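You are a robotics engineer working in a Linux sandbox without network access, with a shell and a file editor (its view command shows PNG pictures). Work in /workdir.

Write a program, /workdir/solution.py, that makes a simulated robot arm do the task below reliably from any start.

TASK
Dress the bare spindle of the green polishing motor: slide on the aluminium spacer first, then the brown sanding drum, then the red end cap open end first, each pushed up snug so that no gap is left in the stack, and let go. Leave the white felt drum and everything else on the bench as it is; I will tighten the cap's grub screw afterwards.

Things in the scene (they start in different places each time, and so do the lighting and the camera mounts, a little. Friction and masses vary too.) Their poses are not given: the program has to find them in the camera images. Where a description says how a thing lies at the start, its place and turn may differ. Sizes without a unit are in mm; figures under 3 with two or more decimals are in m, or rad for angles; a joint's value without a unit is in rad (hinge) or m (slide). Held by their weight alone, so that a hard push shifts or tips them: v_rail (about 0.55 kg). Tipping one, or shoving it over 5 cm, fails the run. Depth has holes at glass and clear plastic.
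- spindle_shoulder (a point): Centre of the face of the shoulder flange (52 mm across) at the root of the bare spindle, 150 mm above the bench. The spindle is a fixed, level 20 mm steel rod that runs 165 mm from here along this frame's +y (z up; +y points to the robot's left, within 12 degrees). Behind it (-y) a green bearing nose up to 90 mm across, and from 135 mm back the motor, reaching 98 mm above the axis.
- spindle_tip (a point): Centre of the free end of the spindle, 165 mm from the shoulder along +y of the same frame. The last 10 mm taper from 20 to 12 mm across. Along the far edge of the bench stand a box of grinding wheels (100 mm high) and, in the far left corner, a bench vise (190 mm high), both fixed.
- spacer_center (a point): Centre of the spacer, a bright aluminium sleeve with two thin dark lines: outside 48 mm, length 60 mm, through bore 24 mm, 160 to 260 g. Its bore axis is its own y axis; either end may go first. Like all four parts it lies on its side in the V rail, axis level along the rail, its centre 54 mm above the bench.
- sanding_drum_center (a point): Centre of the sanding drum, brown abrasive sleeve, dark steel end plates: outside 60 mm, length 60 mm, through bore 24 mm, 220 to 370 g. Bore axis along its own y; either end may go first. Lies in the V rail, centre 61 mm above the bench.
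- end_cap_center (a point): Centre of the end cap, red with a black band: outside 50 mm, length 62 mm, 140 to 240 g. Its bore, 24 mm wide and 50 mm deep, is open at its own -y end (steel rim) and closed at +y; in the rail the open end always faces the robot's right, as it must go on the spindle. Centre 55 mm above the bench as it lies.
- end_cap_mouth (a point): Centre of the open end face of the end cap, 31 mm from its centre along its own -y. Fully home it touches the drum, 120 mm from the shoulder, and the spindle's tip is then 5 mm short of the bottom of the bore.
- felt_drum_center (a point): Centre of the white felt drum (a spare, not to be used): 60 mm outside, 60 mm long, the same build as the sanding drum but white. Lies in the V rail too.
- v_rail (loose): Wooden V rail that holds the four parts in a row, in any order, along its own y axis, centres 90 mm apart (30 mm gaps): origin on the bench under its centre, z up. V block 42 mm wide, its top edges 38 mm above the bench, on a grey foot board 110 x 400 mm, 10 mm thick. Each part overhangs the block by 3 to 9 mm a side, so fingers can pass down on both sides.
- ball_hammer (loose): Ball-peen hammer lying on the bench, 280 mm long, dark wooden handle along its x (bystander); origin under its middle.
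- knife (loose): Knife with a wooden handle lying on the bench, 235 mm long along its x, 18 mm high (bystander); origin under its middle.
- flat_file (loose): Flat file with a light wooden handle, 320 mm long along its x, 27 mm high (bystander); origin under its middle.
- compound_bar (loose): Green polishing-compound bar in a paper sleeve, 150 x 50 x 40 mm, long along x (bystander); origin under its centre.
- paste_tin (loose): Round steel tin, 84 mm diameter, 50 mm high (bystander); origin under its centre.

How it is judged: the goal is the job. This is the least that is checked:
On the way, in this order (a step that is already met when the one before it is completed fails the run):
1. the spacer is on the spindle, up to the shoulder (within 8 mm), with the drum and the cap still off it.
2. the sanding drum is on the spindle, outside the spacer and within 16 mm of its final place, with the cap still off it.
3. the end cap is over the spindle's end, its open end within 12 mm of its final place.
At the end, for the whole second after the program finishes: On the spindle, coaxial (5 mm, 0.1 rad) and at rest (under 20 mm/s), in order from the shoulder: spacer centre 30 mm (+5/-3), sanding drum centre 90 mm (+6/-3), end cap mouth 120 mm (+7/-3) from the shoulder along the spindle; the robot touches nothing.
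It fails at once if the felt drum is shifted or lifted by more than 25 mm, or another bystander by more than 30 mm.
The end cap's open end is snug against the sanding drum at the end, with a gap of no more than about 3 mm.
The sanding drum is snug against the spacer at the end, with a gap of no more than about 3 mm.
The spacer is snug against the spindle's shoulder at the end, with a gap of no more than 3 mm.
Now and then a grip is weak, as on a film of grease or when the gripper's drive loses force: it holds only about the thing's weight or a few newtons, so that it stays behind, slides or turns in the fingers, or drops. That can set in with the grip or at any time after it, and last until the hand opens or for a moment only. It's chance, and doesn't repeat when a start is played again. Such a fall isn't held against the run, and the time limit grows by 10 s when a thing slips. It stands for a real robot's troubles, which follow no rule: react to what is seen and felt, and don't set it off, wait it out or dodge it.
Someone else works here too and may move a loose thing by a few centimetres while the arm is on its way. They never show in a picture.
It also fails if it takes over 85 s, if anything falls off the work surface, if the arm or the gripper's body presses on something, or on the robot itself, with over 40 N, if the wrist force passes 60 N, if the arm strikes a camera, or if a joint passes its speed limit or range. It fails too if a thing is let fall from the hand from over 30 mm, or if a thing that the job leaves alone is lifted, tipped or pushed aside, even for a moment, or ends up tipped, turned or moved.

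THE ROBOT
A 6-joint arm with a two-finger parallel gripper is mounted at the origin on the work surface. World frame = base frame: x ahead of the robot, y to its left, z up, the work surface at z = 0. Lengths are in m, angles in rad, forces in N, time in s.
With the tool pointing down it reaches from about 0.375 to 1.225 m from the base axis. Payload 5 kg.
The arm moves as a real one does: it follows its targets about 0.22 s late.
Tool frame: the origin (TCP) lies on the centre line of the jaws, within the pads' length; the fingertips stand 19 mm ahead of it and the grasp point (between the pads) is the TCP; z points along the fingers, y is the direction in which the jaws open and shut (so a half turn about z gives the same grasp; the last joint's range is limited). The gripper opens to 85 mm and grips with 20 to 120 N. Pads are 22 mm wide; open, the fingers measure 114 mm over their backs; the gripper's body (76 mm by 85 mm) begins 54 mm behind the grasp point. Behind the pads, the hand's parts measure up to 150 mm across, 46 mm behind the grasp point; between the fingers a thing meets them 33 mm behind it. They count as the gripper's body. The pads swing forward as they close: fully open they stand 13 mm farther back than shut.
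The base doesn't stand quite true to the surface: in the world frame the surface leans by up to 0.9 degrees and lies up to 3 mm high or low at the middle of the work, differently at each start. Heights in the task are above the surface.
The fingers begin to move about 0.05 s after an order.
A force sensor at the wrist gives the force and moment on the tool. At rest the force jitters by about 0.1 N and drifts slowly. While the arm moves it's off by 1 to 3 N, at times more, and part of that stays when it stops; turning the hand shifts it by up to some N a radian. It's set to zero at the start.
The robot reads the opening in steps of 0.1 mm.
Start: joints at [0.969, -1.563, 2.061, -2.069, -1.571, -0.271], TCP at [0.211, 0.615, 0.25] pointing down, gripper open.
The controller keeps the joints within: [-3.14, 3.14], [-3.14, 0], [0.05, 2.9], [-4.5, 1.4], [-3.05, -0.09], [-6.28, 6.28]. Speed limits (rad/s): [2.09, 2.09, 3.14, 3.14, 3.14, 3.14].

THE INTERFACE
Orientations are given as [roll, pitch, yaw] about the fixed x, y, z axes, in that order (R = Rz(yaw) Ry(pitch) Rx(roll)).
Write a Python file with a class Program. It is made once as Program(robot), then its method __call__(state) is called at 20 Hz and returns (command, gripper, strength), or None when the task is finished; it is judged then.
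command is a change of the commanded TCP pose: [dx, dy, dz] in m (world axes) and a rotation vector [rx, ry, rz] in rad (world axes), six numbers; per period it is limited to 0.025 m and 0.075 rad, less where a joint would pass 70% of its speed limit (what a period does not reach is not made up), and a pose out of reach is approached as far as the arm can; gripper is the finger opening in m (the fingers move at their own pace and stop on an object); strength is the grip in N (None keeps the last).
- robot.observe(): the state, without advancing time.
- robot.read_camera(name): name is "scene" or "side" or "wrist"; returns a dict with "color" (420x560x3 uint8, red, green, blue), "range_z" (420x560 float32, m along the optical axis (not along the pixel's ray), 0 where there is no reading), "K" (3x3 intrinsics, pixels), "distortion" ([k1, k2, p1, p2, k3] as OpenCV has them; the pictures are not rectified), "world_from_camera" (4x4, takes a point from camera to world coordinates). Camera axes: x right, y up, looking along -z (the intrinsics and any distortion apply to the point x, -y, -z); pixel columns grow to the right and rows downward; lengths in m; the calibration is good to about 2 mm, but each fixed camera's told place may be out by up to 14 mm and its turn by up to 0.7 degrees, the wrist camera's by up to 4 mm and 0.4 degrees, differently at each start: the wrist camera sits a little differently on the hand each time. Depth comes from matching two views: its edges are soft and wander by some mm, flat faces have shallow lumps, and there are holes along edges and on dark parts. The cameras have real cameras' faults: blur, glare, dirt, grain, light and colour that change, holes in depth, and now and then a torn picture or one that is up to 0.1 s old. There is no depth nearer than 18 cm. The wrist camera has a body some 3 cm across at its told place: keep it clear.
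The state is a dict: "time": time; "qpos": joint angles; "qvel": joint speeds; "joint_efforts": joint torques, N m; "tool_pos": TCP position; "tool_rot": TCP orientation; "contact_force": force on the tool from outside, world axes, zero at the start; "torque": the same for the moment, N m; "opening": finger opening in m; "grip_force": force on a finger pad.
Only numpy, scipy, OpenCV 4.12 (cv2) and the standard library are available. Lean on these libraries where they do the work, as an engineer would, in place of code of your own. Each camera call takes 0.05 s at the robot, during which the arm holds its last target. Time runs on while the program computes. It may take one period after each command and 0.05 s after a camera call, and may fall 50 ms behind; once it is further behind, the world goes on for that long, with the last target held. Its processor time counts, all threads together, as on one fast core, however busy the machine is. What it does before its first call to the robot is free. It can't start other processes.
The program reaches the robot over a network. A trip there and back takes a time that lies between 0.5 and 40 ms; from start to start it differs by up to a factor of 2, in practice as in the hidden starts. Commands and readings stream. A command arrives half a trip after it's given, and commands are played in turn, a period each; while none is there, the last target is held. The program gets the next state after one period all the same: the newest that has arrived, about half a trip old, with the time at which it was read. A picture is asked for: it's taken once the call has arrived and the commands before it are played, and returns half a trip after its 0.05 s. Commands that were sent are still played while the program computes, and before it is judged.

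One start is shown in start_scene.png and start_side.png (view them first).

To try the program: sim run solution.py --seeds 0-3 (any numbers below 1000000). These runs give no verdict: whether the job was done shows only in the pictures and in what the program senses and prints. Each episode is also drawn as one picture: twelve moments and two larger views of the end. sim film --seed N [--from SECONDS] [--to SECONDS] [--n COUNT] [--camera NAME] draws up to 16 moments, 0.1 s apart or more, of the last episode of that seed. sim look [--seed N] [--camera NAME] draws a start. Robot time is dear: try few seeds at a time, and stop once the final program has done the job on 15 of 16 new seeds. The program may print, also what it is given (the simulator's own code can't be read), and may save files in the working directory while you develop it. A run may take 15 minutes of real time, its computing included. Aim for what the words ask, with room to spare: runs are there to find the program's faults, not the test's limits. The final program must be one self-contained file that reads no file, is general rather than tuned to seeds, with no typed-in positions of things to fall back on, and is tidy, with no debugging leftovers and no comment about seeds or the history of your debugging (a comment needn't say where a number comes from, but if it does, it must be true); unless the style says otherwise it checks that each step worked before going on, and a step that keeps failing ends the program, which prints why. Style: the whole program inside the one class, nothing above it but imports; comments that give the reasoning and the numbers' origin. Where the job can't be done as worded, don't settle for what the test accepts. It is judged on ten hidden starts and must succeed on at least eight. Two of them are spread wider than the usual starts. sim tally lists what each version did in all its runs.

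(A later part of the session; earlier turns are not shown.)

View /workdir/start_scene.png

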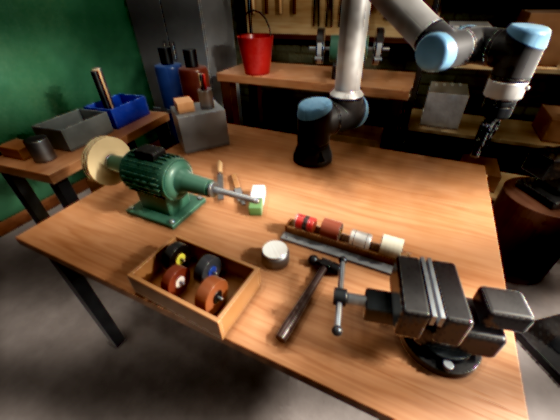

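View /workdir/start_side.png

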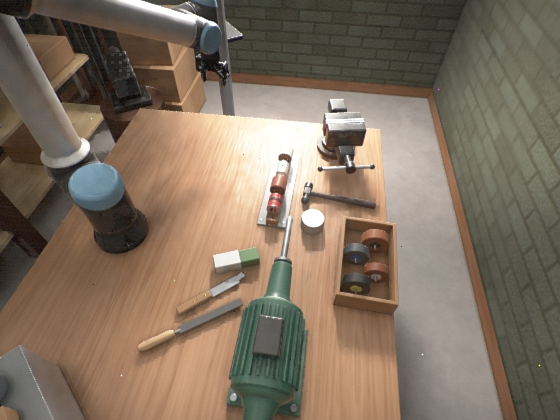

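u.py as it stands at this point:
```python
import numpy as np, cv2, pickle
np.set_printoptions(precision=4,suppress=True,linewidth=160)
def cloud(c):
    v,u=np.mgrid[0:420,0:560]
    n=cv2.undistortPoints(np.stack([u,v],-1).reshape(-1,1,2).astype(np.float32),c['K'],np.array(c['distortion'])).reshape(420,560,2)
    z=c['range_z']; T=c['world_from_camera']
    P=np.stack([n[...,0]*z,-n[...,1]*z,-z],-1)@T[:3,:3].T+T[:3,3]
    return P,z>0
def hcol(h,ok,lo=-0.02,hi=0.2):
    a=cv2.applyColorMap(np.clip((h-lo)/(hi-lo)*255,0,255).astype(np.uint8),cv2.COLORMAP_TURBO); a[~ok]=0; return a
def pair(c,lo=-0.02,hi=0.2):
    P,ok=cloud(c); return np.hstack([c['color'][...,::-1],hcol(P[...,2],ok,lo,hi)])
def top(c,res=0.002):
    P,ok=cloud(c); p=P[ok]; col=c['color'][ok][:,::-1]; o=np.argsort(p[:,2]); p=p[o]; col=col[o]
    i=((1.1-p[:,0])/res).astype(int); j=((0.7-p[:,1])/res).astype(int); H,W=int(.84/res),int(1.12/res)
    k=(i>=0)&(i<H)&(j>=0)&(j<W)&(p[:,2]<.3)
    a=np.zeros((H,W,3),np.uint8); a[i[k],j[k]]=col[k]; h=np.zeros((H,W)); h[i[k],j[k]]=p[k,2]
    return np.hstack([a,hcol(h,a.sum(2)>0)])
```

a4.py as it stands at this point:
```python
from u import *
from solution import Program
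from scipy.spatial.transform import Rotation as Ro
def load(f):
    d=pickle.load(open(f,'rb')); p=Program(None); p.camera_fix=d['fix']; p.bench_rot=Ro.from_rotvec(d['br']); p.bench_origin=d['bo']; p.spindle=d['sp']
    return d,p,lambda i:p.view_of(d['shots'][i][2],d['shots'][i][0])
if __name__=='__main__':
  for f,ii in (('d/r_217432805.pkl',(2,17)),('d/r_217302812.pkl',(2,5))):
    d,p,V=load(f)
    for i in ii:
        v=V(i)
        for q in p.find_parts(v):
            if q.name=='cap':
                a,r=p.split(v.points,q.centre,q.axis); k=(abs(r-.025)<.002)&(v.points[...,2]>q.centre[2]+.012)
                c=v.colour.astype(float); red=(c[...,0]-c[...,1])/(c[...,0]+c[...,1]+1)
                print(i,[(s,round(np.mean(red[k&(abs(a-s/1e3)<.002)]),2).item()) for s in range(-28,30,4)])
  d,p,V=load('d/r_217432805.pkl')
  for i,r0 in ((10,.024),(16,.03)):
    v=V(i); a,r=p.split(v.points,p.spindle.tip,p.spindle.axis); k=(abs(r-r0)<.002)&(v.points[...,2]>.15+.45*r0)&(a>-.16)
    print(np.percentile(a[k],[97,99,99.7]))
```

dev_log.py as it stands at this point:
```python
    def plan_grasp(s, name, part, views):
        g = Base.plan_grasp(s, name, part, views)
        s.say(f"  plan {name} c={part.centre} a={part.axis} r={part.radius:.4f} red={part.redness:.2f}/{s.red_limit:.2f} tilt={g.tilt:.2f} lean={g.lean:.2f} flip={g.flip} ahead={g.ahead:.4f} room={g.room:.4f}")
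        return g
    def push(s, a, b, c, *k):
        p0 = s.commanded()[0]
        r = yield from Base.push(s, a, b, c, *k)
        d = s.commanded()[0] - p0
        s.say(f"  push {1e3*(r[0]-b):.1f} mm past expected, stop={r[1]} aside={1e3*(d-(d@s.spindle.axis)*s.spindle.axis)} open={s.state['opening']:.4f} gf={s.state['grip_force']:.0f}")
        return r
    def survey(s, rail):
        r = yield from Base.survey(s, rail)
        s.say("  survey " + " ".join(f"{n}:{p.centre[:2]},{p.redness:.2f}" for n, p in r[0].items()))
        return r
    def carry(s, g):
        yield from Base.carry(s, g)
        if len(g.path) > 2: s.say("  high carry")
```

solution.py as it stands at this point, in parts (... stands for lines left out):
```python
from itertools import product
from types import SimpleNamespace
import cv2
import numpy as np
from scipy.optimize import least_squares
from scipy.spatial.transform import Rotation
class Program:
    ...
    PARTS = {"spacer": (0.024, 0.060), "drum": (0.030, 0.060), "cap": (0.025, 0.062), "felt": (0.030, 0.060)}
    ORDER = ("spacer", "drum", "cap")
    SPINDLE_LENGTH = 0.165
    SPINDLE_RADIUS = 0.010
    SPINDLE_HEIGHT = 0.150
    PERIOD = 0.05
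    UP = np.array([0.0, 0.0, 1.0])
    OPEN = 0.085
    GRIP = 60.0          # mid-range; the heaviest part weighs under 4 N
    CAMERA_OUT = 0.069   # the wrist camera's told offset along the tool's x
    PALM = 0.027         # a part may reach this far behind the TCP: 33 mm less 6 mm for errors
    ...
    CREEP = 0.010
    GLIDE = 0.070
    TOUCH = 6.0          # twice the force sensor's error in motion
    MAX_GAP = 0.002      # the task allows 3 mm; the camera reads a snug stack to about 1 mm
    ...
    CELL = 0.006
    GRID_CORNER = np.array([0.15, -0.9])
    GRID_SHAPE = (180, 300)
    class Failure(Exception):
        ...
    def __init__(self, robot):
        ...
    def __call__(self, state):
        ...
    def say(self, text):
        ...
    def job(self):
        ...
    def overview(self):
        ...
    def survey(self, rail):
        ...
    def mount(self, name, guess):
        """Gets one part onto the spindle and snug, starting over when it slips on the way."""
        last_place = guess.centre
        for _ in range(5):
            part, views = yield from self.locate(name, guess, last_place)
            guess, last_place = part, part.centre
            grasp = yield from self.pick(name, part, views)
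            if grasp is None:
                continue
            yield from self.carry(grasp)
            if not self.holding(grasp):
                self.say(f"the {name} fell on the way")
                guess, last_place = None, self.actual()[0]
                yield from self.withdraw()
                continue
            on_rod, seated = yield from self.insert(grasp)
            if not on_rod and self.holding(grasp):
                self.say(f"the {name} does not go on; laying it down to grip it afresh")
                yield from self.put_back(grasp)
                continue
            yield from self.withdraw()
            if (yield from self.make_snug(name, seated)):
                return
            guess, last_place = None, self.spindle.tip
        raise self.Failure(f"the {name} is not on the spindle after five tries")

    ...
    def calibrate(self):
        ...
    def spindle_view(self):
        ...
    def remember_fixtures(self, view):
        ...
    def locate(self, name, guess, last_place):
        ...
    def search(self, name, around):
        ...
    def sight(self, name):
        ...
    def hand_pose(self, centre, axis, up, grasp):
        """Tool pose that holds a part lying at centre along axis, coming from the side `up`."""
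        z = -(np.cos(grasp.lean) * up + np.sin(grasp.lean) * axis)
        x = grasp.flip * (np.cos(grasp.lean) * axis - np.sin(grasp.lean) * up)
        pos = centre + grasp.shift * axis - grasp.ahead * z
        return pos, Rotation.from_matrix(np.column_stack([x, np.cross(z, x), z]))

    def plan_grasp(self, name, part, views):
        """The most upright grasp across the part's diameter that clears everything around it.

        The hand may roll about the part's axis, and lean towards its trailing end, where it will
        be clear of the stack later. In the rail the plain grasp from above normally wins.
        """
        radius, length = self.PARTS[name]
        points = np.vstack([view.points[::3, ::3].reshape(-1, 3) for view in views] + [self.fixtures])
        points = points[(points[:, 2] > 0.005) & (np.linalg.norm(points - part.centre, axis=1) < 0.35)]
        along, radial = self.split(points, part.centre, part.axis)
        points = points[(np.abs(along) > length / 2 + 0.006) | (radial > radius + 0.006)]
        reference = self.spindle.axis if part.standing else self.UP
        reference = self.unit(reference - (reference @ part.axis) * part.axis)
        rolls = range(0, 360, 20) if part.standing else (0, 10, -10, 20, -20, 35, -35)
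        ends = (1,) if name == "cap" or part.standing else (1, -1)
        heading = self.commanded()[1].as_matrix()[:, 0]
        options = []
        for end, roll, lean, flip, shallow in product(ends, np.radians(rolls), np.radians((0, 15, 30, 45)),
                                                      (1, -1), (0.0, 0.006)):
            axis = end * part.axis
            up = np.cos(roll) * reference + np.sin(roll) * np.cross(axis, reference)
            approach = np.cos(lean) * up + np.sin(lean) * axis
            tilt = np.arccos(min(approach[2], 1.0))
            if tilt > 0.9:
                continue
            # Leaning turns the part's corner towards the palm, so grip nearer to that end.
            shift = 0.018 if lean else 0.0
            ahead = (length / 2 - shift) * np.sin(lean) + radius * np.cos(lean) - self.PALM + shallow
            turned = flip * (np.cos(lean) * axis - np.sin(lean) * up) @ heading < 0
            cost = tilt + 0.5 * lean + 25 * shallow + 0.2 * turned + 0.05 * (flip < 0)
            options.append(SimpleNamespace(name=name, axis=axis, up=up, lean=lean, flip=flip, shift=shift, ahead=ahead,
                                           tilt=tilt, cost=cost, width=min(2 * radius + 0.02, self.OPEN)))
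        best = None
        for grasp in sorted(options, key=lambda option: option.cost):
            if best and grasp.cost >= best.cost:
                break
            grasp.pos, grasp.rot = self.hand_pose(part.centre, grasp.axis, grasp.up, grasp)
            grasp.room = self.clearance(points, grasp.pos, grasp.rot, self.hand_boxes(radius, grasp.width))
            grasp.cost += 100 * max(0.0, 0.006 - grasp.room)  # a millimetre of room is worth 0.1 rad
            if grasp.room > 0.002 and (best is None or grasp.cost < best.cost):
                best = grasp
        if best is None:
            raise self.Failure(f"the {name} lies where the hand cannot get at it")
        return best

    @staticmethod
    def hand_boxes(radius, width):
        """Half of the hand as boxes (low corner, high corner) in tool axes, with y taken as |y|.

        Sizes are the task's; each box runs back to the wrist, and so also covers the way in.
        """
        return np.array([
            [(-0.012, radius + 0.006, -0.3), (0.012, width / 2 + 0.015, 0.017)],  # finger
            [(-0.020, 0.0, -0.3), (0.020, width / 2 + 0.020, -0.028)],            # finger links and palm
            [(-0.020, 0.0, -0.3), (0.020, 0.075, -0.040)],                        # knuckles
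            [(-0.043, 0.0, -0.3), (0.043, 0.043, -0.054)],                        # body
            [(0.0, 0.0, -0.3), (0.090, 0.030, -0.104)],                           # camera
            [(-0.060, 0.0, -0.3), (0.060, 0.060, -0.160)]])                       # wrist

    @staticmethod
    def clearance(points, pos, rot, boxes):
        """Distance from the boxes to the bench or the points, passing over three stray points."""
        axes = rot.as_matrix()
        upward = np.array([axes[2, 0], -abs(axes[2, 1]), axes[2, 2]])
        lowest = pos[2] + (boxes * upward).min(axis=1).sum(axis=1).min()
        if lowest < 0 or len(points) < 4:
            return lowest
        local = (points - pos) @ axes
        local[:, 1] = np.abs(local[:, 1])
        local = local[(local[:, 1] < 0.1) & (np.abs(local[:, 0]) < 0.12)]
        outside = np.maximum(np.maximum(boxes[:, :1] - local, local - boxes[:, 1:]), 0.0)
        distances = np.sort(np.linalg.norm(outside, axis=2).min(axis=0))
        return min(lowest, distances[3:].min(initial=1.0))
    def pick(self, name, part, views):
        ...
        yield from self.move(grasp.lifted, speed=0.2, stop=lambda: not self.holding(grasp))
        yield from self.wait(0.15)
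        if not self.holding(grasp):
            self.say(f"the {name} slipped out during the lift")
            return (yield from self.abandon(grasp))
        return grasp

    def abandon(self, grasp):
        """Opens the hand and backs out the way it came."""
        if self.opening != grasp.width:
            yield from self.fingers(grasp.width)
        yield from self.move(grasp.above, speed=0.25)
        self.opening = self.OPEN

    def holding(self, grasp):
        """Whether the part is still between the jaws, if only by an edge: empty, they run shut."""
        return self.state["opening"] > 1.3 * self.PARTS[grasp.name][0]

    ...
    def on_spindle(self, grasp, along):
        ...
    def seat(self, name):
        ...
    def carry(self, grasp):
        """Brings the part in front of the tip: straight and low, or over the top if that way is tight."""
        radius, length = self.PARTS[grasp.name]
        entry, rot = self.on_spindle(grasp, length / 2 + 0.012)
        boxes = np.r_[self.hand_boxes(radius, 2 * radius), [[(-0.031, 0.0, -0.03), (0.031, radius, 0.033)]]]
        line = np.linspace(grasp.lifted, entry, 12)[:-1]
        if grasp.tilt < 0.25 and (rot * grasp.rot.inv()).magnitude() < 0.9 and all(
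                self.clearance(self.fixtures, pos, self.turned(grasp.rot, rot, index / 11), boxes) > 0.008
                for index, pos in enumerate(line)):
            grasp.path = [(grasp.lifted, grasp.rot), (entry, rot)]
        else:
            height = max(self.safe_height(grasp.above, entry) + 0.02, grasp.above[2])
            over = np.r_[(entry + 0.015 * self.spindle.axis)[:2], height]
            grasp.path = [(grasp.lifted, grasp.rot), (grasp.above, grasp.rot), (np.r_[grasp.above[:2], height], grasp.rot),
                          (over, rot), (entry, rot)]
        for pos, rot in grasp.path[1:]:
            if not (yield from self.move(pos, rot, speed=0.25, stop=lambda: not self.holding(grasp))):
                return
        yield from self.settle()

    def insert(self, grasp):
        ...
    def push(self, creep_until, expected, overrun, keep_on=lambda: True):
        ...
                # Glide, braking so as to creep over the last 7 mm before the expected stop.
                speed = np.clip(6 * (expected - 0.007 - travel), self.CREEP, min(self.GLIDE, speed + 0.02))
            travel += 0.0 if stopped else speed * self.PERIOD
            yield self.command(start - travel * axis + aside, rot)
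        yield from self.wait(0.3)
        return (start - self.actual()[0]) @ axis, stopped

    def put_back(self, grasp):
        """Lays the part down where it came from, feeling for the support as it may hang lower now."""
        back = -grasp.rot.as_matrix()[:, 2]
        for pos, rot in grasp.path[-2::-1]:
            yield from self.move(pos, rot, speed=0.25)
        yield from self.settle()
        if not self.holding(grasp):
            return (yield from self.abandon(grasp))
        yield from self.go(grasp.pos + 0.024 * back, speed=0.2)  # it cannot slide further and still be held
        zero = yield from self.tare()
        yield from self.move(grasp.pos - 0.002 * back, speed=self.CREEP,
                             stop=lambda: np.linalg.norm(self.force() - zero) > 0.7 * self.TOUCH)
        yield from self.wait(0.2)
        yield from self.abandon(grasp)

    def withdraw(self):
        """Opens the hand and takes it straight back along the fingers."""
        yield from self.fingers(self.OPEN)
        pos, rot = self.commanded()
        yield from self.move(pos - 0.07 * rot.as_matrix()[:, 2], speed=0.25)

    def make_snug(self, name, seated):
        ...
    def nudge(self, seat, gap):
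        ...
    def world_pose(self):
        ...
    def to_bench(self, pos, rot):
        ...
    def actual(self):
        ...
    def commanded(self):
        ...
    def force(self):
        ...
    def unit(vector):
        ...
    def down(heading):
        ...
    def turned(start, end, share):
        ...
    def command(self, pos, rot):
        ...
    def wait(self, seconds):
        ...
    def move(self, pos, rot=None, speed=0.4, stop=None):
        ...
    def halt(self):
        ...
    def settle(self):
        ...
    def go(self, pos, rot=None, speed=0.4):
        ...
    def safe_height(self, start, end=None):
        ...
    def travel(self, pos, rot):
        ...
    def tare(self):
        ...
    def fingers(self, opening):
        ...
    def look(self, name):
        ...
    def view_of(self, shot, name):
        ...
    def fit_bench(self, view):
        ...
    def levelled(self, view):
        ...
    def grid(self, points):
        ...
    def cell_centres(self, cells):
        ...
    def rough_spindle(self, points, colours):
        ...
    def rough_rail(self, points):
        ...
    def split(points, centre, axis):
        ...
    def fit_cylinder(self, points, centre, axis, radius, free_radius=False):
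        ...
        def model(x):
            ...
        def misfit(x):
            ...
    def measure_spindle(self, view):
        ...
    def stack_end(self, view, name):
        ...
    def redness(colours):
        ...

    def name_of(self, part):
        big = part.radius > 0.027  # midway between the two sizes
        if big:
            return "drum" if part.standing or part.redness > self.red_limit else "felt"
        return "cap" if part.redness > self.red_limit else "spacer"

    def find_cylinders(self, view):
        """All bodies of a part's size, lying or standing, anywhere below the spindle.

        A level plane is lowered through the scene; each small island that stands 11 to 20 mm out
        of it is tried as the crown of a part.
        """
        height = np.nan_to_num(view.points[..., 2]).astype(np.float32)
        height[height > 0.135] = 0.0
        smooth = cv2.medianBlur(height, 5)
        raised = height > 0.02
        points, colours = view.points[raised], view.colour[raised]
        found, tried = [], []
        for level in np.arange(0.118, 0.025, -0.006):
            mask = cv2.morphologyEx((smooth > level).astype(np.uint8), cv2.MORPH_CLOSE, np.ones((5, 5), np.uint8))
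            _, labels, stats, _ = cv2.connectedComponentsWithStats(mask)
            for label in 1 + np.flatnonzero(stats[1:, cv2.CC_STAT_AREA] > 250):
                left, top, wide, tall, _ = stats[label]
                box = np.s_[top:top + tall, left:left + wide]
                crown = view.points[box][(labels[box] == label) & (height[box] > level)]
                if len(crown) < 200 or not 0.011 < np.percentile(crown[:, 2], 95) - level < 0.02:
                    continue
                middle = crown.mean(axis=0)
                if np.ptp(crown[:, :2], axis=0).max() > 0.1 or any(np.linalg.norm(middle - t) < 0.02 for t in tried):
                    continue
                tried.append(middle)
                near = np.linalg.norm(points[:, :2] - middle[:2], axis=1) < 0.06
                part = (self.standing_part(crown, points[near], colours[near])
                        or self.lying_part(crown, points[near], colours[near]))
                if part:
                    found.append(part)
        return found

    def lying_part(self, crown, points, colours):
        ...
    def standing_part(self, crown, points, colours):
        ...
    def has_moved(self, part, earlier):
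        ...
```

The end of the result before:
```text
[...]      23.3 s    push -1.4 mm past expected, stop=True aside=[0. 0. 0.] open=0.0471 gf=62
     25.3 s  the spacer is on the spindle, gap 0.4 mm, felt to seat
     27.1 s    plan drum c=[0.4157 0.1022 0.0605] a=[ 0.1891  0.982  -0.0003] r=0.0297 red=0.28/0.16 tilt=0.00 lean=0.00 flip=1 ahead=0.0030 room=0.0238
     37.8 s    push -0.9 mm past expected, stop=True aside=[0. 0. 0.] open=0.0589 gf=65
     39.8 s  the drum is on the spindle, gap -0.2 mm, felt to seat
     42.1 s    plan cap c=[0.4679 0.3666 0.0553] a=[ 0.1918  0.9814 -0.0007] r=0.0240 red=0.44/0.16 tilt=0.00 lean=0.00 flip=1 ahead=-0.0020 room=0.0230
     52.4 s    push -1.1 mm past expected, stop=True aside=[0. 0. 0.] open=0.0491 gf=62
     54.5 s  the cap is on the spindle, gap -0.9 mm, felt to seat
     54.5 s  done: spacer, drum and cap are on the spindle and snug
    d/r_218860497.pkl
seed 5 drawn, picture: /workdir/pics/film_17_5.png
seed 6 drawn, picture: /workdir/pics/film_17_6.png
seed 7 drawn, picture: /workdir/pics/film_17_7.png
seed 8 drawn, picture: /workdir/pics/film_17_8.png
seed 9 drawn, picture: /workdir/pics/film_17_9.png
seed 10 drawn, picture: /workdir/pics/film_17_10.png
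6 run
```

```bash
cd /workdir; cat > dev_fault.py <<'E'
    FAULTS = dict(@@)
    openfor = 0
    def hook(s, st, out):
        if st['time'] > 83.5: s.say('dev: out of time'); return None
        if out is not None and s.openfor > 0:
            s.openfor -= 1
            return out[0], 0.075, out[2]
        return out
    def carry(s, g):
        f = s.FAULTS.get(g.name)
        gen = Base.carry(s, g)
        if f and f[0] == 'drop':
            s.FAULTS.pop(g.name)
            for i, c in enumerate(gen):
                if i == f[1]: s.openfor = 5; s.say('dev: DROP at %s' % s.actual()[0])
                yield c
        else:
            yield from gen
        if len(g.path) > 2: s.say("  high carry")
        if f and f[0] == 'low':
            s.FAULTS.pop(g.name); s.say('dev: LOW')
            yield from s.go(s.commanded()[0] - f[1] * s.UP)
E
mk(){ cat solution.py dev_tail.py dev_log.py > $1; sed "s/@@/$2/" dev_fault.py >> $1; }
mk f1.py "spacer=('drop',14), cap=('drop',10)"; mk f2.py "drum=('drop',16), spacer=('low',0.010)"
sim run f1.py --seeds 11-12 | cut -c1-190;  sim run f2.py --seeds 13-14 | cut -c1-190
```

```text
seed 11: ran (33.04 s, 0.47 s of it while the program computed)
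  peaks (forces smoothed over 0.04 s; joint_speed as a share of its limit): {'wrist_N': 10.23, 'joint_speed': 0.44}
  printed:
      2.8 s    survey drum:[0.3717 0.267 ],0.27 felt:[0.393  0.1814],0.01 spacer:[0.4155 0.0953],0.01 cap:[0.4381 0.0087],0.41
     11.8 s    plan spacer c=[0.4132 0.0985 0.0524] a=[-0.2586  0.966   0.0024] r=0.0227 red=0.01/0.14 tilt=0.00 lean=0.00 flip=1 ahead=-0.0030 room=0.0209
     16.1 s  dev: DROP at [0.5021 0.0835 0.1476]
     17.0 s  the spacer fell on the way
     31.4 s  stopped: the spacer is not to be found in a pose that the hand can work from
    d/r_219097390.pkl
seed 12: ran (33.27 s, 0.27 s of it while the program computed)
  peaks (forces smoothed over 0.04 s; joint_speed as a share of its limit): {'wrist_N': 7.67, 'joint_speed': 0.47}
  printed:
      2.5 s    survey drum:[0.3914 0.2877],0.33 felt:[0.4258 0.2071],0.02 spacer:[0.3554 0.3733],0.01 cap:[0.4589 0.1261],0.60
     12.2 s    plan spacer c=[0.3571 0.3748 0.0526] a=[-0.3834  0.9236  0.001 ] r=0.0234 red=0.01/0.17 tilt=0.00 lean=0.00 flip=1 ahead=-0.0030 room=0.0117
     16.5 s  dev: DROP at [0.4169 0.3079 0.1468]
     17.3 s  the spacer fell on the way
     31.7 s  stopped: the spacer is not to be found in a pose that the hand can work from
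    d/r_219101811.pkl
seed 11 drawn, picture: /workdir/pics/film_19_11.png
seed 12 drawn, picture: /workdir/pics/film_19_12.png
2 run
seed 13: ran (81.22 s, 0.33 s of it while the program computed)
  peaks (forces smoothed over 0.04 s; joint_speed as a share of its limit): {'wrist_N': 36.23, 'joint_speed': 0.45}
  printed:
      2.6 s    survey felt:[0.3382 0.3335],0.02 drum:[0.4353 0.0838],0.29 cap:[0.3709 0.2483],0.41 spacer:[0.4038 0.1658],0.01
     11.6 s    plan spacer c=[0.4012 0.1638 0.0536] a=[-0.3597  0.9331  0.0043] r=0.0239 red=0.02/0.15 tilt=0.00 lean=0.00 flip=1 ahead=-0.0030 room=0.0206
     16.8 s  dev: LOW
     19.2 s    push -165.6 mm past expected, stop=True aside=[-0. -0.  0.] open=0.0470 gf=62
     19.8 s  the spacer does not go on; laying it down to grip it afresh
     27.4 s    plan spacer c=[0.4024 0.1641 0.0536] a=[-0.3719  0.9283  0.0039] r=0.0238 red=0.02/0.15 tilt=0.00 lean=0.00 flip=1 ahead=-0.0030 room=0.0111
     38.8 s    push -0.6 mm past expected, stop=True aside=[ 0. -0.  0.] open=0.0470 gf=62
     40.8 s  the spacer is on the spindle, gap 0.5 mm, felt to seat
     42.4 s    plan drum c=[0.4353 0.0826 0.0613] a=[-0.374   0.9274  0.0001] r=0.0298 red=0.28/0.15 tilt=0.00 lean=0.00 flip=1 ahead=0.0030 room=0.0285
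     46.9 s  dev: DROP at [0.5483 0.0906 0.1541]
     47.9 s    push -117.0 mm past expected, stop=False aside=[0. 0. 0.] open=0.0000 gf=0
     50.5 s  the drum is not on the spindle
     53.7 s    plan drum c=[0.6098 0.1026 0.0806] a=[-0.0542  0.9985 -0.0006] r=0.0297 red=0.29/0.15 tilt=0.00 lean=0.00 flip=1 ahead=0.0030 room=0.0054
     63.5 s    push -0.9 mm past expected, stop=True aside=[-0. -0.  0.] open=0.0588 gf=65
     65.5 s  the drum is on the spindle, gap -0.1 mm, felt to seat
     67.5 s    plan cap c=[0.3705 0.2467 0.0561] a=[-0.3651  0.931  -0.0035] r=0.0250 red=0.43/0.15 tilt=0.00 lean=0.00 flip=1 ahead=-0.0020 room=0.0231
     77.5 s    push -1.0 mm past expected, stop=True aside=[-0. -0.  0.] open=0.0489 gf=62
     79.6 s  the cap is on the spindle, gap -0.6 mm, felt to seat
     79.6 s  done: spacer, drum and cap are on the spindle and snug
    d/r_219391865.pkl
seed 14: ran (56.91 s, 0.41 s of it while the program computed)
  peaks (forces smoothed over 0.04 s; joint_speed as a share of its limit): {'wrist_N': 35.04, 'joint_speed': 0.4}
  printed:
      2.8 s    survey drum:[0.4564 0.2431],0.20 felt:[0.4802 0.1556],0.03 cap:[0.5045 0.07  ],0.31 spacer:[ 0.5272 -0.014 ],0.03
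     11.3 s    plan spacer c=[ 0.5294 -0.0139  0.0527] a=[-0.2721  0.9623 -0.0017] r=0.0234 red=0.03/0.11 tilt=0.00 lean=0.00 flip=1 ahead=-0.0030 room=0.0138
     17.5 s    high carry
     17.5 s  dev: LOW
     20.0 s    push -165.0 mm past expected, stop=True aside=[0. 0. 0.] open=0.0470 gf=62
     20.6 s  the spacer does not go on; laying it down to grip it afresh
     29.2 s    plan spacer c=[ 0.5305 -0.0137  0.0527] a=[-0.2755  0.9613  0.0007] r=0.0238 red=0.03/0.11 tilt=0.00 lean=0.00 flip=1 ahead=-0.0030 room=0.0132
     35.3 s    high carry
     41.7 s    push -0.1 mm past expected, stop=True aside=[0. 0. 0.] open=0.0470 gf=62
     43.7 s  the spacer is on the spindle, gap -0.1 mm, felt to seat
     45.6 s    plan drum c=[0.4563 0.2455 0.0605] a=[-0.2626  0.9649  0.0033] r=0.0303 red=0.24/0.11 tilt=0.00 lean=0.00 flip=1 ahead=0.0030 room=0.0198
     50.0 s  dev: DROP at [0.5445 0.1708 0.1528]
     50.7 s  the drum fell on the way
     55.3 s  stopped: the drum lies where the hand cannot get at it
    d/r_219297649.pkl
seed 13 drawn, picture: /workdir/pics/film_21_13.png
seed 14 drawn, picture: /workdir/pics/film_21_14.png
2 run
```

```bash
cd /workdir; cat > a6.py <<'E'
from u import *
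import sys
rows=[]
for f in sys.argv[1:]:
    d=pickle.load(open(f,'rb')); sh=d['shots']; print([(i,round(s[1]['time'],1)) for i,s in enumerate(sh)])
    im=[]; last=99
    for i in range(len(sh)-1,0,-1):
        t=sh[i][1]['time']
        if last-t>.8 and len(im)<8:
            a=sh[i][2]['color'][...,::-1].astype(float); a=np.clip(a*110/a.mean(),0,255).astype(np.uint8).copy(); cv2.putText(a,'%d t=%.1f'%(i,t),(5,20),0,.6,(0,255,255),2); im.insert(0,a[:300])
        last=t
    rows+=[np.hstack(im[:4]),np.hstack(im[4:])]
cv2.imwrite('m.png',np.vstack(rows))
E
python3 a6.py d/r_219097390.pkl d/r_219101811.pkl d/r_219297649.pkl; sim film --seed 11 --from 16 --to 19.5 --n 8 --camera side; sim film --seed 12 --from 16.4 --to 20 --n 8 --camera side
```

View /workdir/m.png

```text
[(0, 0.0), (1, 0.0), (2, 2.8), (3, 6.4), (4, 6.4), (5, 10.0), (6, 10.0), (7, 11.8), (8, 11.8), (9, 12.8), (10, 19.9), (11, 19.9), (12, 21.6), (13, 21.6), (14, 23.6), (15, 23.6), (16, 26.0), (17, 26.0), (18, 28.9), (19, 28.9), (20, 31.4), (21, 31.4)]
[(0, 0.0), (1, 0.0), (2, 2.5), (3, 6.2), (4, 6.2), (5, 9.7), (6, 9.7), (7, 12.2), (8, 12.2), (9, 13.2), (10, 20.1), (11, 20.1), (12, 21.9), (13, 21.9), (14, 23.7), (15, 23.7), (16, 26.2), (17, 26.2), (18, 29.1), (19, 29.1), (20, 31.7), (21, 31.7)]
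[(0, 0.0), (1, 0.0), (2, 2.8), (3, 6.4), (4, 6.4), (5, 9.9), (6, 9.9), (7, 11.3), (8, 11.3), (9, 12.4), (10, 29.2), (11, 29.2), (12, 30.2), (13, 43.7), (14, 43.7), (15, 43.7), (16, 45.6), (17, 45.6), (18, 46.5), (19, 53.5), (20, 53.5), (21, 55.3), (22, 55.3)]
picture: /workdir/pics/part_0_11.png
picture: /workdir/pics/part_1_12.png
```

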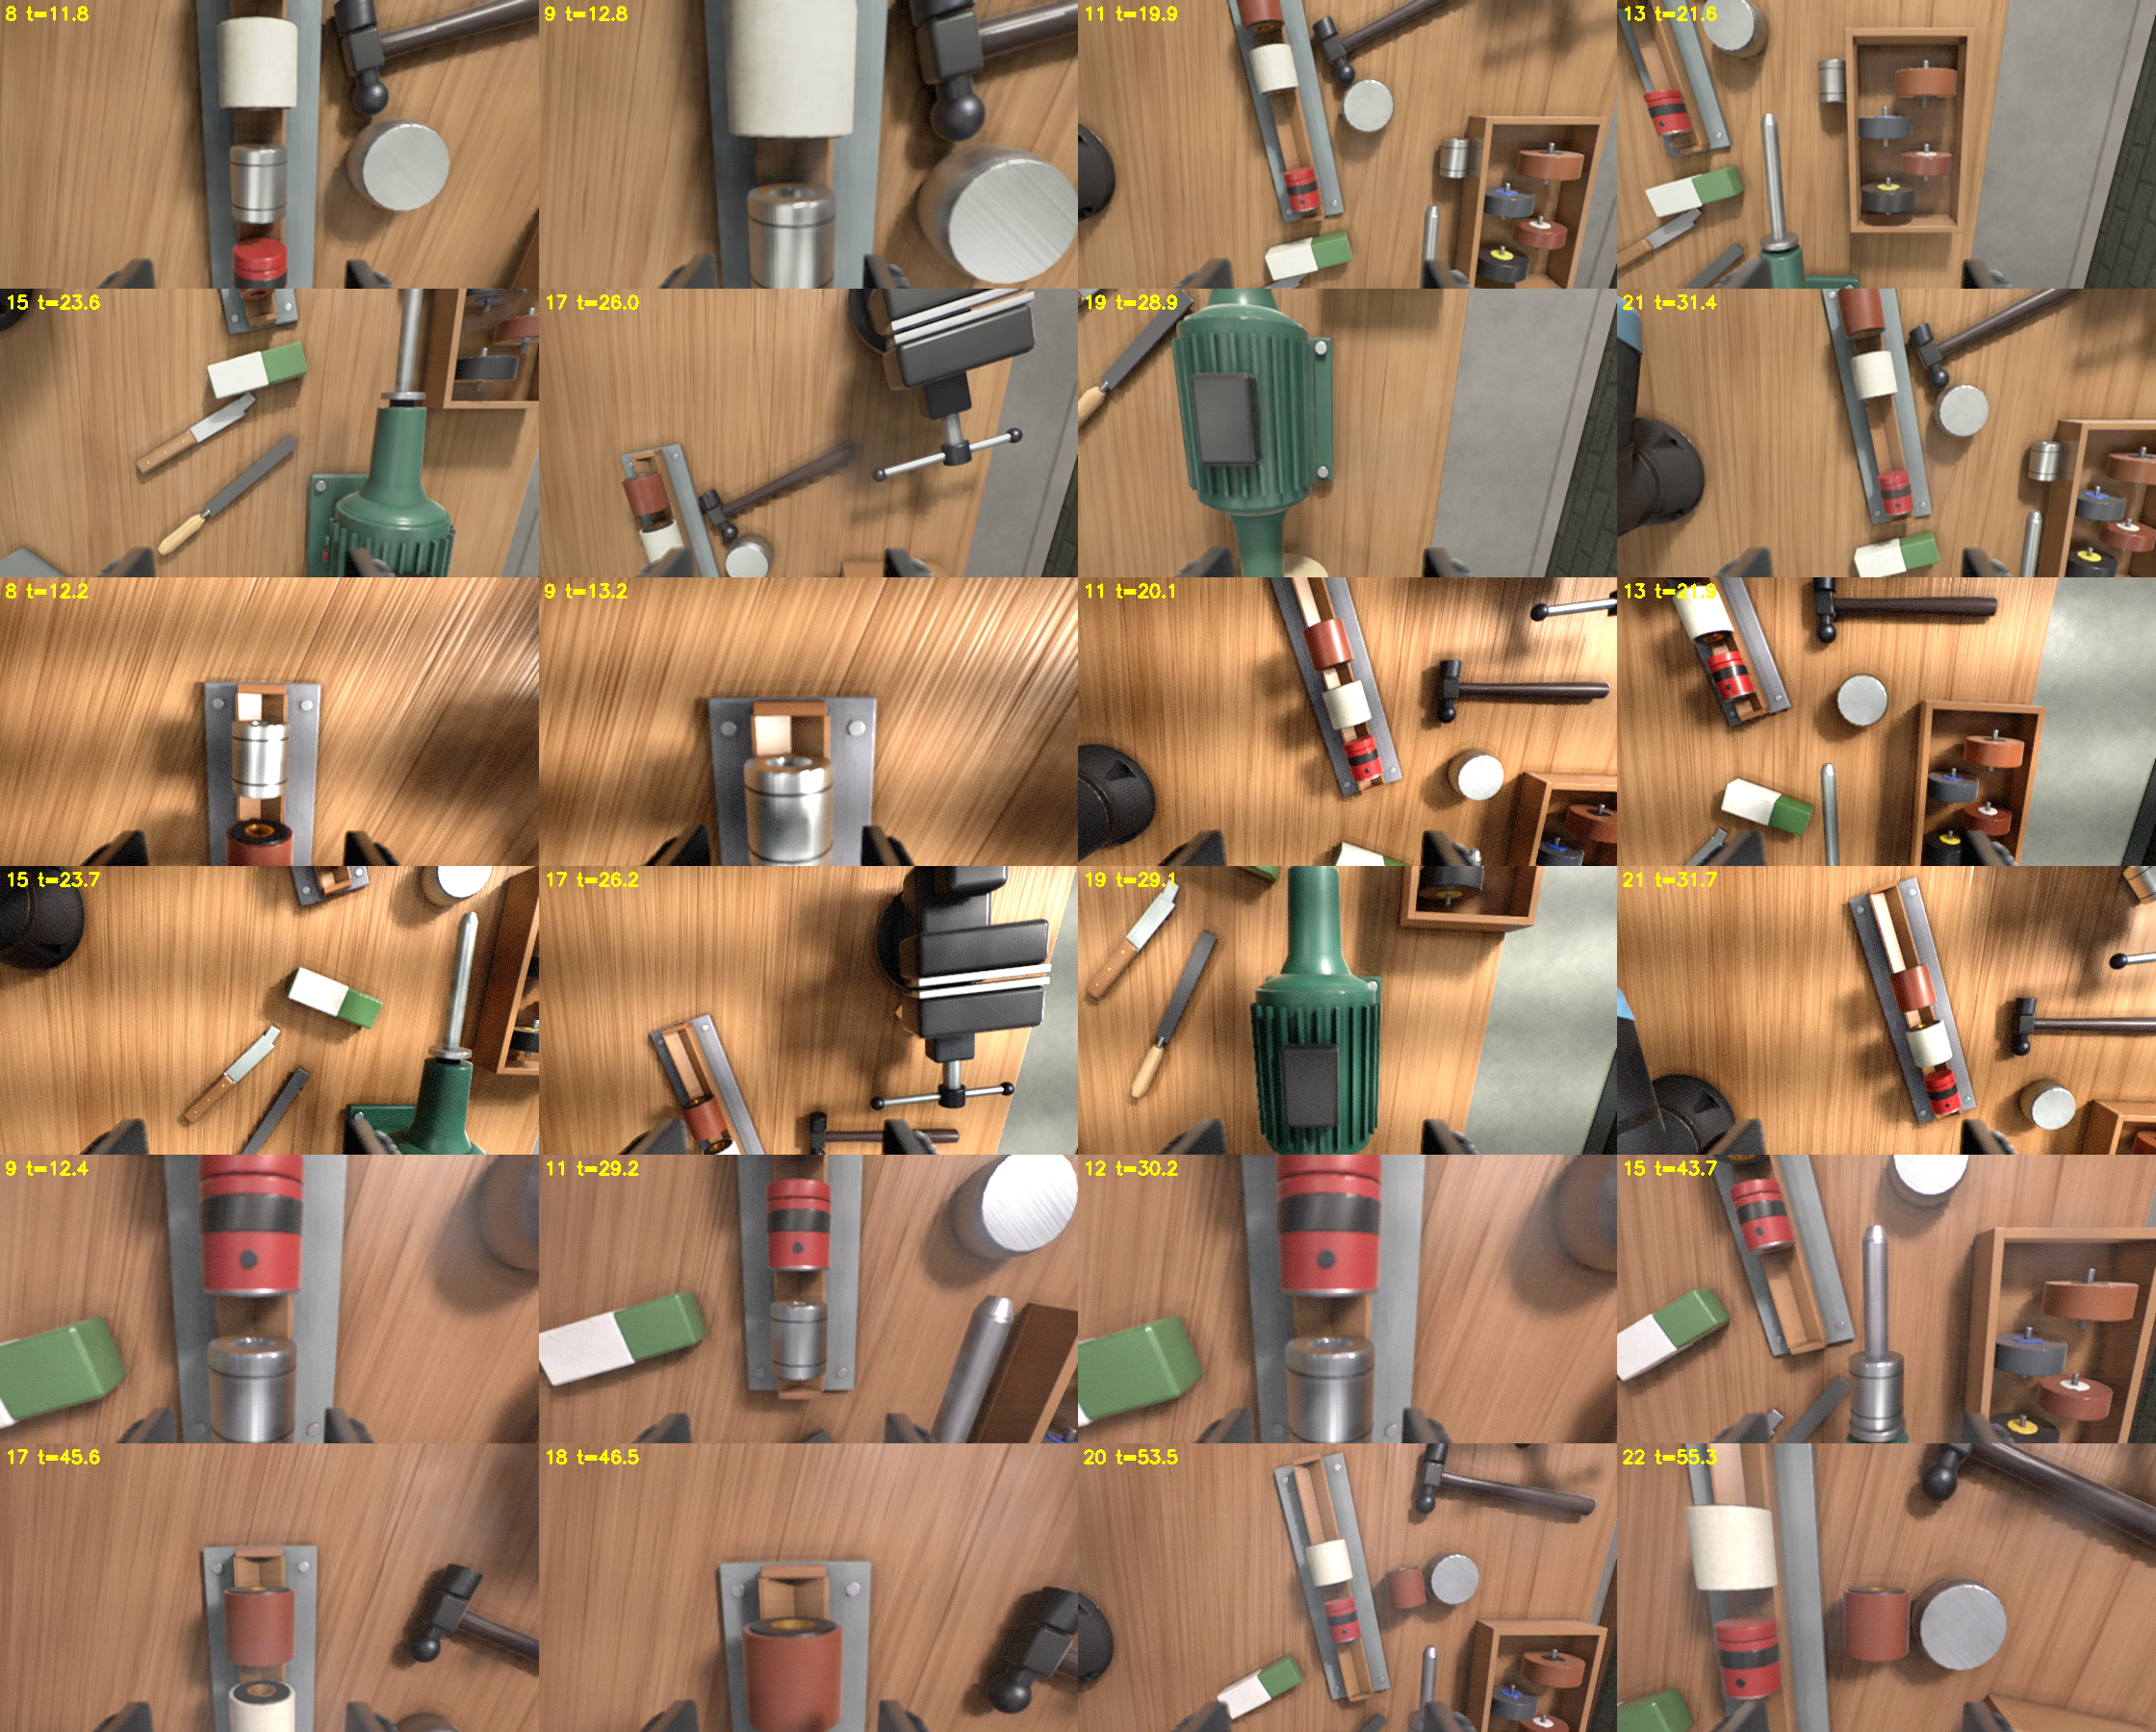

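View /workdir/pics/part_1_12.png

```bash
cd /workdir; cat ed.py - > e2.py <<'E'
a=s.index('    def plan_grasp('); b=s.index('    @staticmethod\n    def hand_boxes')
s=s[:a]+'''    def obstacles(self, name, part, views):
        """Points of everything around the part, but for the bench and the part itself."""
        radius, length = self.PARTS[name]
        points = np.vstack([view.points[::3, ::3].reshape(-1, 3) for view in views] + [self.fixtures])
        points = points[(points[:, 2] > 0.005) & (np.linalg.norm(points - part.centre, axis=1) < 0.5)]
        along, radial = self.split(points, part.centre, part.axis)
        return points[(np.abs(along) > length / 2 + 0.006) | (radial > radius + 0.006)]

    def rolled(self, part, roll):
        """A direction square to the part's axis, rolled about it from the most upright one."""
        up = self.spindle.axis if part.standing else self.UP
        up = self.unit(up - (up @ part.axis) * part.axis)
        return np.cos(roll) * up + np.sin(roll) * np.cross(part.axis, up)

    def side_grasps(self, name, part):
        """Grasps across the diameter, with which the part can go onto the spindle.

        The hand may roll about the part's axis, and lean towards its trailing end, where it will
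        be clear of the stack later.
        """
        radius, length = self.PARTS[name]
        rolls = range(0, 360, 20) if part.standing else (0, 10, -10, 20, -20, 35, -35)
        ends = (1,) if name == "cap" or part.standing else (1, -1)
        for end, roll, lean in product(ends, np.radians(rolls), np.radians((0, 15, 30, 45))):
            # Leaning turns the part's corner towards the palm, so grip nearer to that end.
            shift = 0.018 if lean else 0.0
            ahead = (length / 2 - shift) * np.sin(lean) + radius * np.cos(lean) - self.PALM
            yield dict(name=name, span=2 * radius, axis=end * part.axis, up=self.rolled(part, roll),
                       lean=lean, shift=shift, ahead=ahead)

    def end_grasps(self, name, part):
        """Grasps on the two end faces, which stay free when a part has rolled up against something."""
        radius, length = self.PARTS[name]
        for roll in () if part.standing else np.radians((0, 15, -15, 30, -30, 45, -45)):
            up = self.rolled(part, roll)
            yield dict(name=name, span=length, axis=np.cross(up, part.axis), up=up,
                       lean=0.0, shift=0.0, ahead=radius - self.PALM)

    def best_grasp(self, candidates, part, points):
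        """The most upright grasp that clears the points, or None. In the rail it is the one from above."""
        heading = self.commanded()[1].as_matrix()[:, 0]
        options = []
        for candidate, flip, shallow in product(candidates, (1, -1), (0.0, 0.006)):
            grasp = SimpleNamespace(**candidate, flip=flip, width=min(candidate["span"] + 0.02, self.OPEN))
            grasp.ahead += shallow
            grasp.pos, grasp.rot = self.hand_pose(part.centre, grasp.axis, grasp.up, grasp)
            axes = grasp.rot.as_matrix()
            grasp.back = -axes[:, 2]
            grasp.tilt = np.arccos(min(grasp.back[2], 1.0))
            # Counted in radians of tilt; a shallow grip and a half turn of the hand cost a little.
            grasp.cost = grasp.tilt + 0.5 * grasp.lean + 25 * shallow + 0.2 * (axes[:, 0] @ heading < 0) + 0.05 * (flip < 0)
            if grasp.tilt < 0.9:
                options.append(grasp)
        best = None
        for grasp in sorted(options, key=lambda option: option.cost):
            if best and grasp.cost >= best.cost:
                break
            room = self.clearance(points, grasp.pos, grasp.rot, self.hand_boxes(grasp.span, grasp.width))
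            grasp.cost += 100 * max(0.0, 0.006 - room)  # up to 6 mm, a millimetre of room is worth 0.1 rad
            if room > 0.002 and (best is None or grasp.cost < best.cost):
                best = grasp
        return best

    def move_into_open(self, name, part, views, points):
        """Lifts a hemmed-in part by its ends and lays it on the nearest bare bench. Returns its new place."""
        grasp = self.best_grasp(self.end_grasps(name, part), part, points)
        if grasp is None:
            raise self.Failure(f"the {name} lies where the hand cannot get at it")
        seen = np.vstack([view.points.reshape(-1, 3) for view in views])
        bare = (self.grid(seen[np.abs(seen[:, 2]) < 0.005]) > 0) & (self.grid(points) == 0)
        free = cv2.distanceTransform(bare.astype(np.uint8), cv2.DIST_L2, 3) * self.CELL
        places = self.cell_centres(np.argwhere(free > 0.065))  # the open fingers reach 57 mm
        places = places[np.linalg.norm(places, axis=1) > 0.42]
        for place in places[np.argsort(np.linalg.norm(places - part.centre[:2], axis=1))][::10]:
            shift = np.r_[place, self.PARTS[name][0]] - part.centre
            if self.clearance(points, grasp.pos + shift, grasp.rot, self.hand_boxes(grasp.span, grasp.width)) > 0.01:
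                break
        else:
            raise self.Failure(f"there is no bare bench near the {name} to move it to")
        self.say(f"the {name} is hemmed in; moving it into the open")
        if not (yield from self.pick(grasp, part, views[-1])):
            return part
        yield from self.move(grasp.above, speed=0.25)
        grasp.pos, grasp.above = grasp.pos + shift, grasp.above + shift
        yield from self.lay_down(grasp, [(grasp.above, grasp.rot)])
        return SimpleNamespace(**{**vars(part), "centre": part.centre + shift})

'''+s[b:]
rep('def hand_boxes(radius, width)','def hand_boxes(span, width)')
rep('(-0.012, radius + 0.006, -0.3), (0.012, width / 2 + 0.015, 0.017)],  # finger','(-0.012, span / 2 + 0.006, -0.3), (0.012, width / 2 + 0.015, 0.017)],  # finger')
rep('''(0.020, width / 2 + 0.020, -0.028)],            #''','''(0.020, width / 2 + 0.020, -0.028)],              #''')
rep('''(0.020, 0.075, -0.040)],                        #''','''(0.020, 0.075, -0.040)],                          #''')
rep('''(0.043, 0.043, -0.054)],                        #''','''(0.043, 0.043, -0.054)],                          #''')
rep('''(0.090, 0.030, -0.104)],                           #''','''(0.090, 0.030, -0.104)],                             #''')
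rep('''(0.060, 0.060, -0.160)]])                       #''','''(0.060, 0.060, -0.160)]])                         #''')
rep('self.hand_boxes(radius, 2 * radius)','self.hand_boxes(grasp.span, grasp.span)')
a=s.index('    def pick('); b=s.index('    def abandon(')
s=s[:a]+'''    def pick(self, grasp, part, view):
        """Grips and lifts the part. False, with the hand open and clear, if that does not work."""
        name, back = grasp.name, grasp.back
        plain = (grasp.rot * self.commanded()[1].inv()).magnitude() < 0.25
        self.opening = grasp.width
        if plain:
            grasp.above = grasp.pos + back * (self.commanded()[0][2] - grasp.pos[2]) / back[2]
            yield from self.move(grasp.above, grasp.rot)
        else:
            grasp.above = grasp.pos + back * (0.28 - grasp.pos[2]) / back[2]  # higher than the motor
            yield from self.travel(grasp.above, grasp.rot)
            yield from self.settle()
        # Pause with the fingertips just over the part: the last chance to notice that it was moved.
        yield from self.move(grasp.pos + (self.PARTS[name][0] + 0.025 - grasp.ahead) * back, speed=0.25)
        yield from self.wait(0.15)
        if plain and self.has_moved(part, view):
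            return (yield from self.abandon(grasp, f"the {name} was moved while the hand came down"))
        zero = self.force()
        if not (yield from self.move(grasp.pos, speed=0.07, stop=lambda: np.linalg.norm(self.force() - zero) > 12)):
            return (yield from self.abandon(grasp, f"the hand met something on its way to the {name}"))
        yield from self.settle()
        yield from self.fingers(0.0)
        # In a good grip the pads give by about 1 mm and the force is the one asked for.
        if abs(self.state["opening"] - grasp.span + 0.001) > 0.003 or self.state["grip_force"] < self.GRIP / 2:
            return (yield from self.abandon(grasp, f"no firm grip on the {name}"))
        grasp.lifted = grasp.pos + back * max(self.SPINDLE_HEIGHT - part.centre[2], 0.03) / back[2]
        yield from self.move(grasp.lifted, speed=0.2, stop=lambda: not self.holding(grasp))
        yield from self.wait(0.15)
        if not self.holding(grasp):
            return (yield from self.abandon(grasp, f"the {name} slipped out during the lift"))
        return True

'''+s[b:]
rep('''    def abandon(self, grasp):
        """Opens the hand and backs out the way it came."""
''','''    def abandon(self, grasp, why):
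        self.say(why)
        yield from self.back_out(grasp)
        return False

    def back_out(self, grasp):
        """Opens the hand and leaves the way it came."""
''')
rep('1.3 * self.PARTS[grasp.name][0]','0.65 * grasp.span')
a=s.index('    def put_back('); b=s.index('    def withdraw(')
s=s[:a]+'''    def lay_down(self, grasp, path):
        """Follows the path and lays the part at the grasp's place, feeling for the support: it may hang low."""
        for pos, rot in path:
            yield from self.move(pos, rot, speed=0.25)
        yield from self.settle()
        if self.holding(grasp):
            yield from self.go(grasp.pos + 0.024 * grasp.back, speed=0.2)  # it cannot slide further and be held
            zero = yield from self.tare()
            yield from self.move(grasp.pos - 0.002 * grasp.back, speed=self.CREEP,
                                 stop=lambda: np.linalg.norm(self.force() - zero) > 0.7 * self.TOUCH)
            yield from self.wait(0.2)
        yield from self.back_out(grasp)

'''+s[b:]
rep('yield from self.put_back(grasp)','yield from self.lay_down(grasp, grasp.path[-2::-1])')
rep('''            grasp = yield from self.pick(name, part, views)
            if grasp is None:
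                continue
''','''            points = self.obstacles(name, part, views)
            grasp = self.best_grasp(self.side_grasps(name, part), part, points)
            if grasp is None:
                guess = yield from self.move_into_open(name, part, views, points)
                continue
            if not (yield from self.pick(grasp, part, views[-1])):
                continue
''')
rep('''        A level plane is lowered through the scene; each small island that stands 11 to 20 mm out
        of it is tried as the crown of a part.
        """
        height = np.nan_to_num(view.points[..., 2]).astype(np.float32)
        height[height > 0.135] = 0.0
        smooth = cv2.medianBlur(height, 5)
        raised = height > 0.02
''','''        A level plane is lowered through the scene; each small island that stands 11 to 20 mm out
        of it is tried as the crown of a part. Steep ground is left out of the islands, so that a
        part does not merge with what it has rolled against.
        """
        height = np.nan_to_num(view.points[..., 2]).astype(np.float32)
        height[height > 0.135] = 0.0
        smooth = cv2.medianBlur(height, 5) * self.gentle(view)
        raised = height > 0.02
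''')
rep('''    def find_cylinders(''','''    @staticmethod
    def gentle(view):
        """Mask of the pixels where the surface slopes by less than 60 degrees."""
        weight = cv2.GaussianBlur(np.isfinite(view.points[..., 2]).astype(np.float32), (0, 0), 2)
        points = cv2.GaussianBlur(np.nan_to_num(view.points).astype(np.float32), (0, 0), 2) / (weight[..., None] + 1e-9)
        normals = np.cross(cv2.Sobel(points, -1, 1, 0), cv2.Sobel(points, -1, 0, 1))
        return np.abs(normals[..., 2]) > 0.5 * np.linalg.norm(normals, axis=2)

    def find_cylinders(''')
rep('''            mask = cv2.morphologyEx((smooth > level).astype(np.uint8), cv2.MORPH_CLOSE, np.ones((5, 5), np.uint8))
''','''            mask = cv2.morphologyEx((smooth > level).astype(np.uint8), cv2.MORPH_CLOSE, np.ones((3, 3), np.uint8))
''')
open('solution.py','w').write(s)
E
cp solution.py old.py; python3 e2.py
cat > a7.py <<'E'
from a4 import *
import glob,time,old
for f in sorted(glob.glob('d/r_*')):
    d,p,V=load(f); o=old.Program(None); last=-9; out=[]
    for i,s in enumerate(d['shots']):
        if s[0]!='wrist' or s[1]['time']-last<.3 or s[1]['tool_pos'][2]<.17: continue
        last=s[1]['time']; v=V(i); t=time.time(); A=p.find_cylinders(v); t=time.time()-t; B=o.find_cylinders(v)
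        new=[a for a in A if not any(np.linalg.norm(a.centre-b.centre)<.002 for b in B)]; gone=[a for a in B if not any(np.linalg.norm(a.centre-b.centre)<.002 for b in A)]
        out.append(len(A))
        for tag,L in (('new',new),('gone',gone)):
            for a in L: print('   ',i,tag,a.centre,round(a.radius,4),round(a.redness,2),a.standing,'tcp',s[1]['tool_pos'])
        for a in A:
            if a.centre[2]<.048 or a.centre[2]>.066 or a.standing: print('   ',i,'odd',a.centre,round(a.radius,4),round(a.redness,2),a.standing)
    print(f,out,round(t,2))
E
OMP_NUM_THREADS=1 python3 a7.py
```

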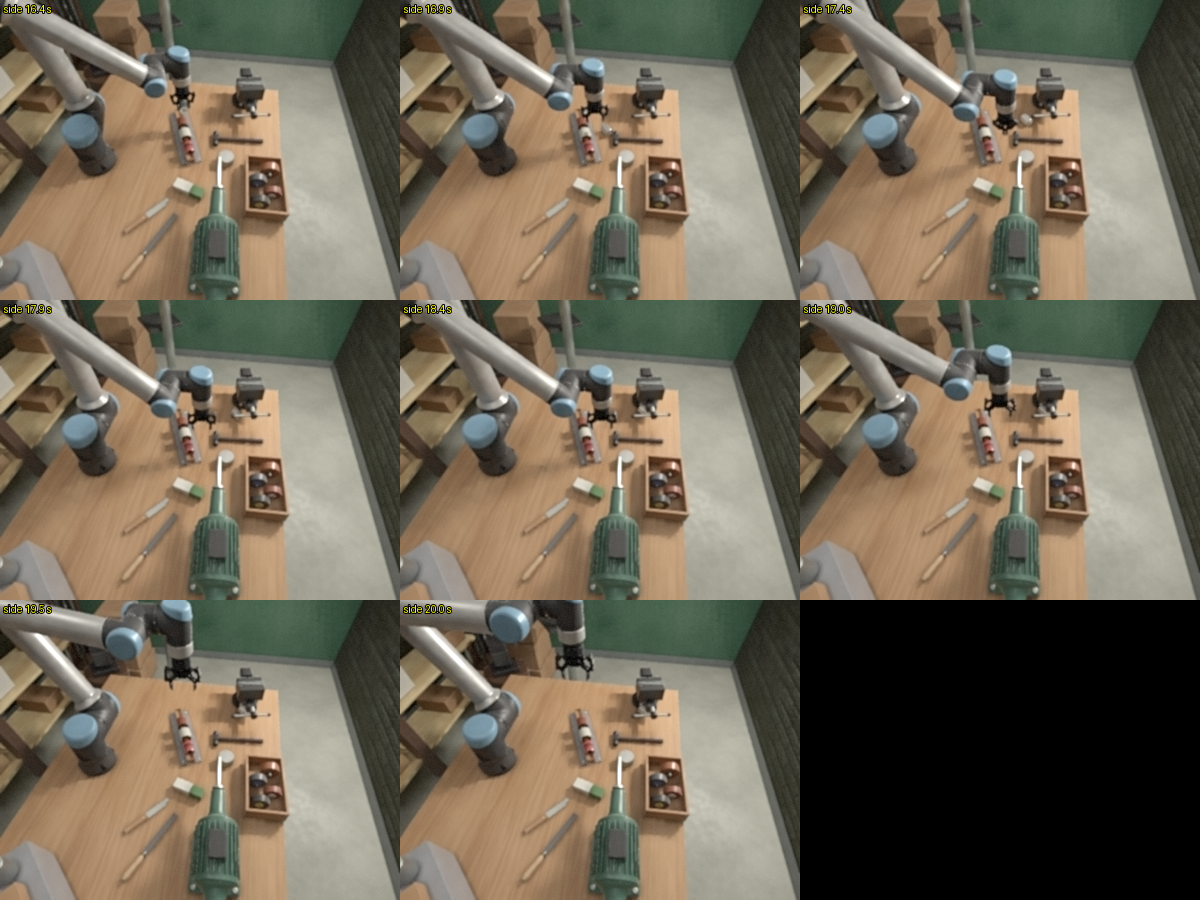

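```text
d/r_217302812.pkl [4, 0, 0, 2, 0] 0.3
d/r_217432805.pkl [4, 0, 0, 2, 0, 2, 0, 1, 0] 0.21
d/r_218222923.pkl [4, 0, 0, 2, 0, 3, 0, 1, 0] 0.19
d/r_218227489.pkl [4, 1, 0, 2, 0, 2, 0, 2, 0] 0.21
d/r_218239207.pkl [4, 0, 0, 2, 0, 1, 0, 1, 0] 0.22
d/r_218242790.pkl [4, 0, 0, 2, 0, 3, 0, 1, 0] 0.22
d/r_218582346.pkl [4, 0, 0, 2, 0, 2, 0, 2, 0] 0.27
d/r_218597452.pkl [4, 1, 0, 2, 0, 3, 0, 1, 0] 0.23
d/r_218599309.pkl [4, 0, 0, 2, 0, 2, 0, 2, 0] 0.31
d/r_218602803.pkl [4, 0, 0, 2, 0, 2, 0, 2, 0] 0.35
    2 new [ 0.8825 -0.1143  0.0572] 0.0314 0.27 False tcp [0.4435 0.2295 0.48  ]
d/r_218860497.pkl [5, 1, 0, 3, 0, 2, 0, 1, 0] 0.34
d/r_218907392.pkl [4, 1, 0, 2, 0, 0, 2, 0, 2, 1] 0.35
    5 new [0.4276 0.048  0.0537] 0.0237 0.43 False tcp [ 0.6303 -0.0855  0.3095]
    10 new [0.6854 0.0735 0.0231] 0.022 0.03 False tcp [0.4992 0.0655 0.4465]
    10 odd [0.6854 0.0735 0.0231] 0.022 0.03 False
    12 new [0.6867 0.0745 0.0235] 0.0257 0.03 False tcp [ 0.7687 -0.0343  0.4488]
    12 odd [0.6867 0.0745 0.0235] 0.0257 0.03 False
    20 new [0.6847 0.0727 0.0234] 0.0239 0.03 False tcp [0.4094 0.083  0.446 ]
    20 odd [0.6847 0.0727 0.0234] 0.0239 0.03 False
d/r_219097390.pkl [4, 2, 2, 3, 3, 2, 0, 1, 0, 4] 0.26
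    2 gone [0.6626 0.1262 0.0284] 0.0218 0.01 False tcp [0.4134 0.225  0.48  ]
    7 gone [0.3923 0.2902 0.0602] 0.0286 0.43 False tcp [0.3573 0.3655 0.2087]
    12 gone [ 0.8153 -0.016   0.0631] 0.0283 0.0 False tcp [0.6904 0.0653 0.4563]
d/r_219101811.pkl [4, 0, 0, 1, 3, 2, 0, 2, 0, 3] 0.23
    16 gone [0.6725 0.1613 0.0259] 0.022 0.02 False tcp [0.4575 0.2344 0.2152]
    19 odd [0.6063 0.1246 0.0299] 0.0291 0.22 False
    21 odd [0.6055 0.1251 0.0297] 0.0298 0.26 False
d/r_219297649.pkl [4, 2, 2, 2, 2, 1, 2, 3, 3] 0.22
    7 gone [0.5886 0.122  0.0267] 0.0241 -0.0 False tcp [0.4095 0.1557 0.2105]
    22 odd [0.6103 0.1014 0.0798] 0.029 0.28 False
    24 gone [0.3866 0.2223 0.0274] 0.0278 0.16 False tcp [0.6131 0.0905 0.2357]
    24 odd [0.6097 0.1027 0.0805] 0.0296 0.29 False
d/r_219391865.pkl [4, 1, 1, 3, 3, 1, 1, 0, 1, 1, 0, 2, 0] 0.21
```

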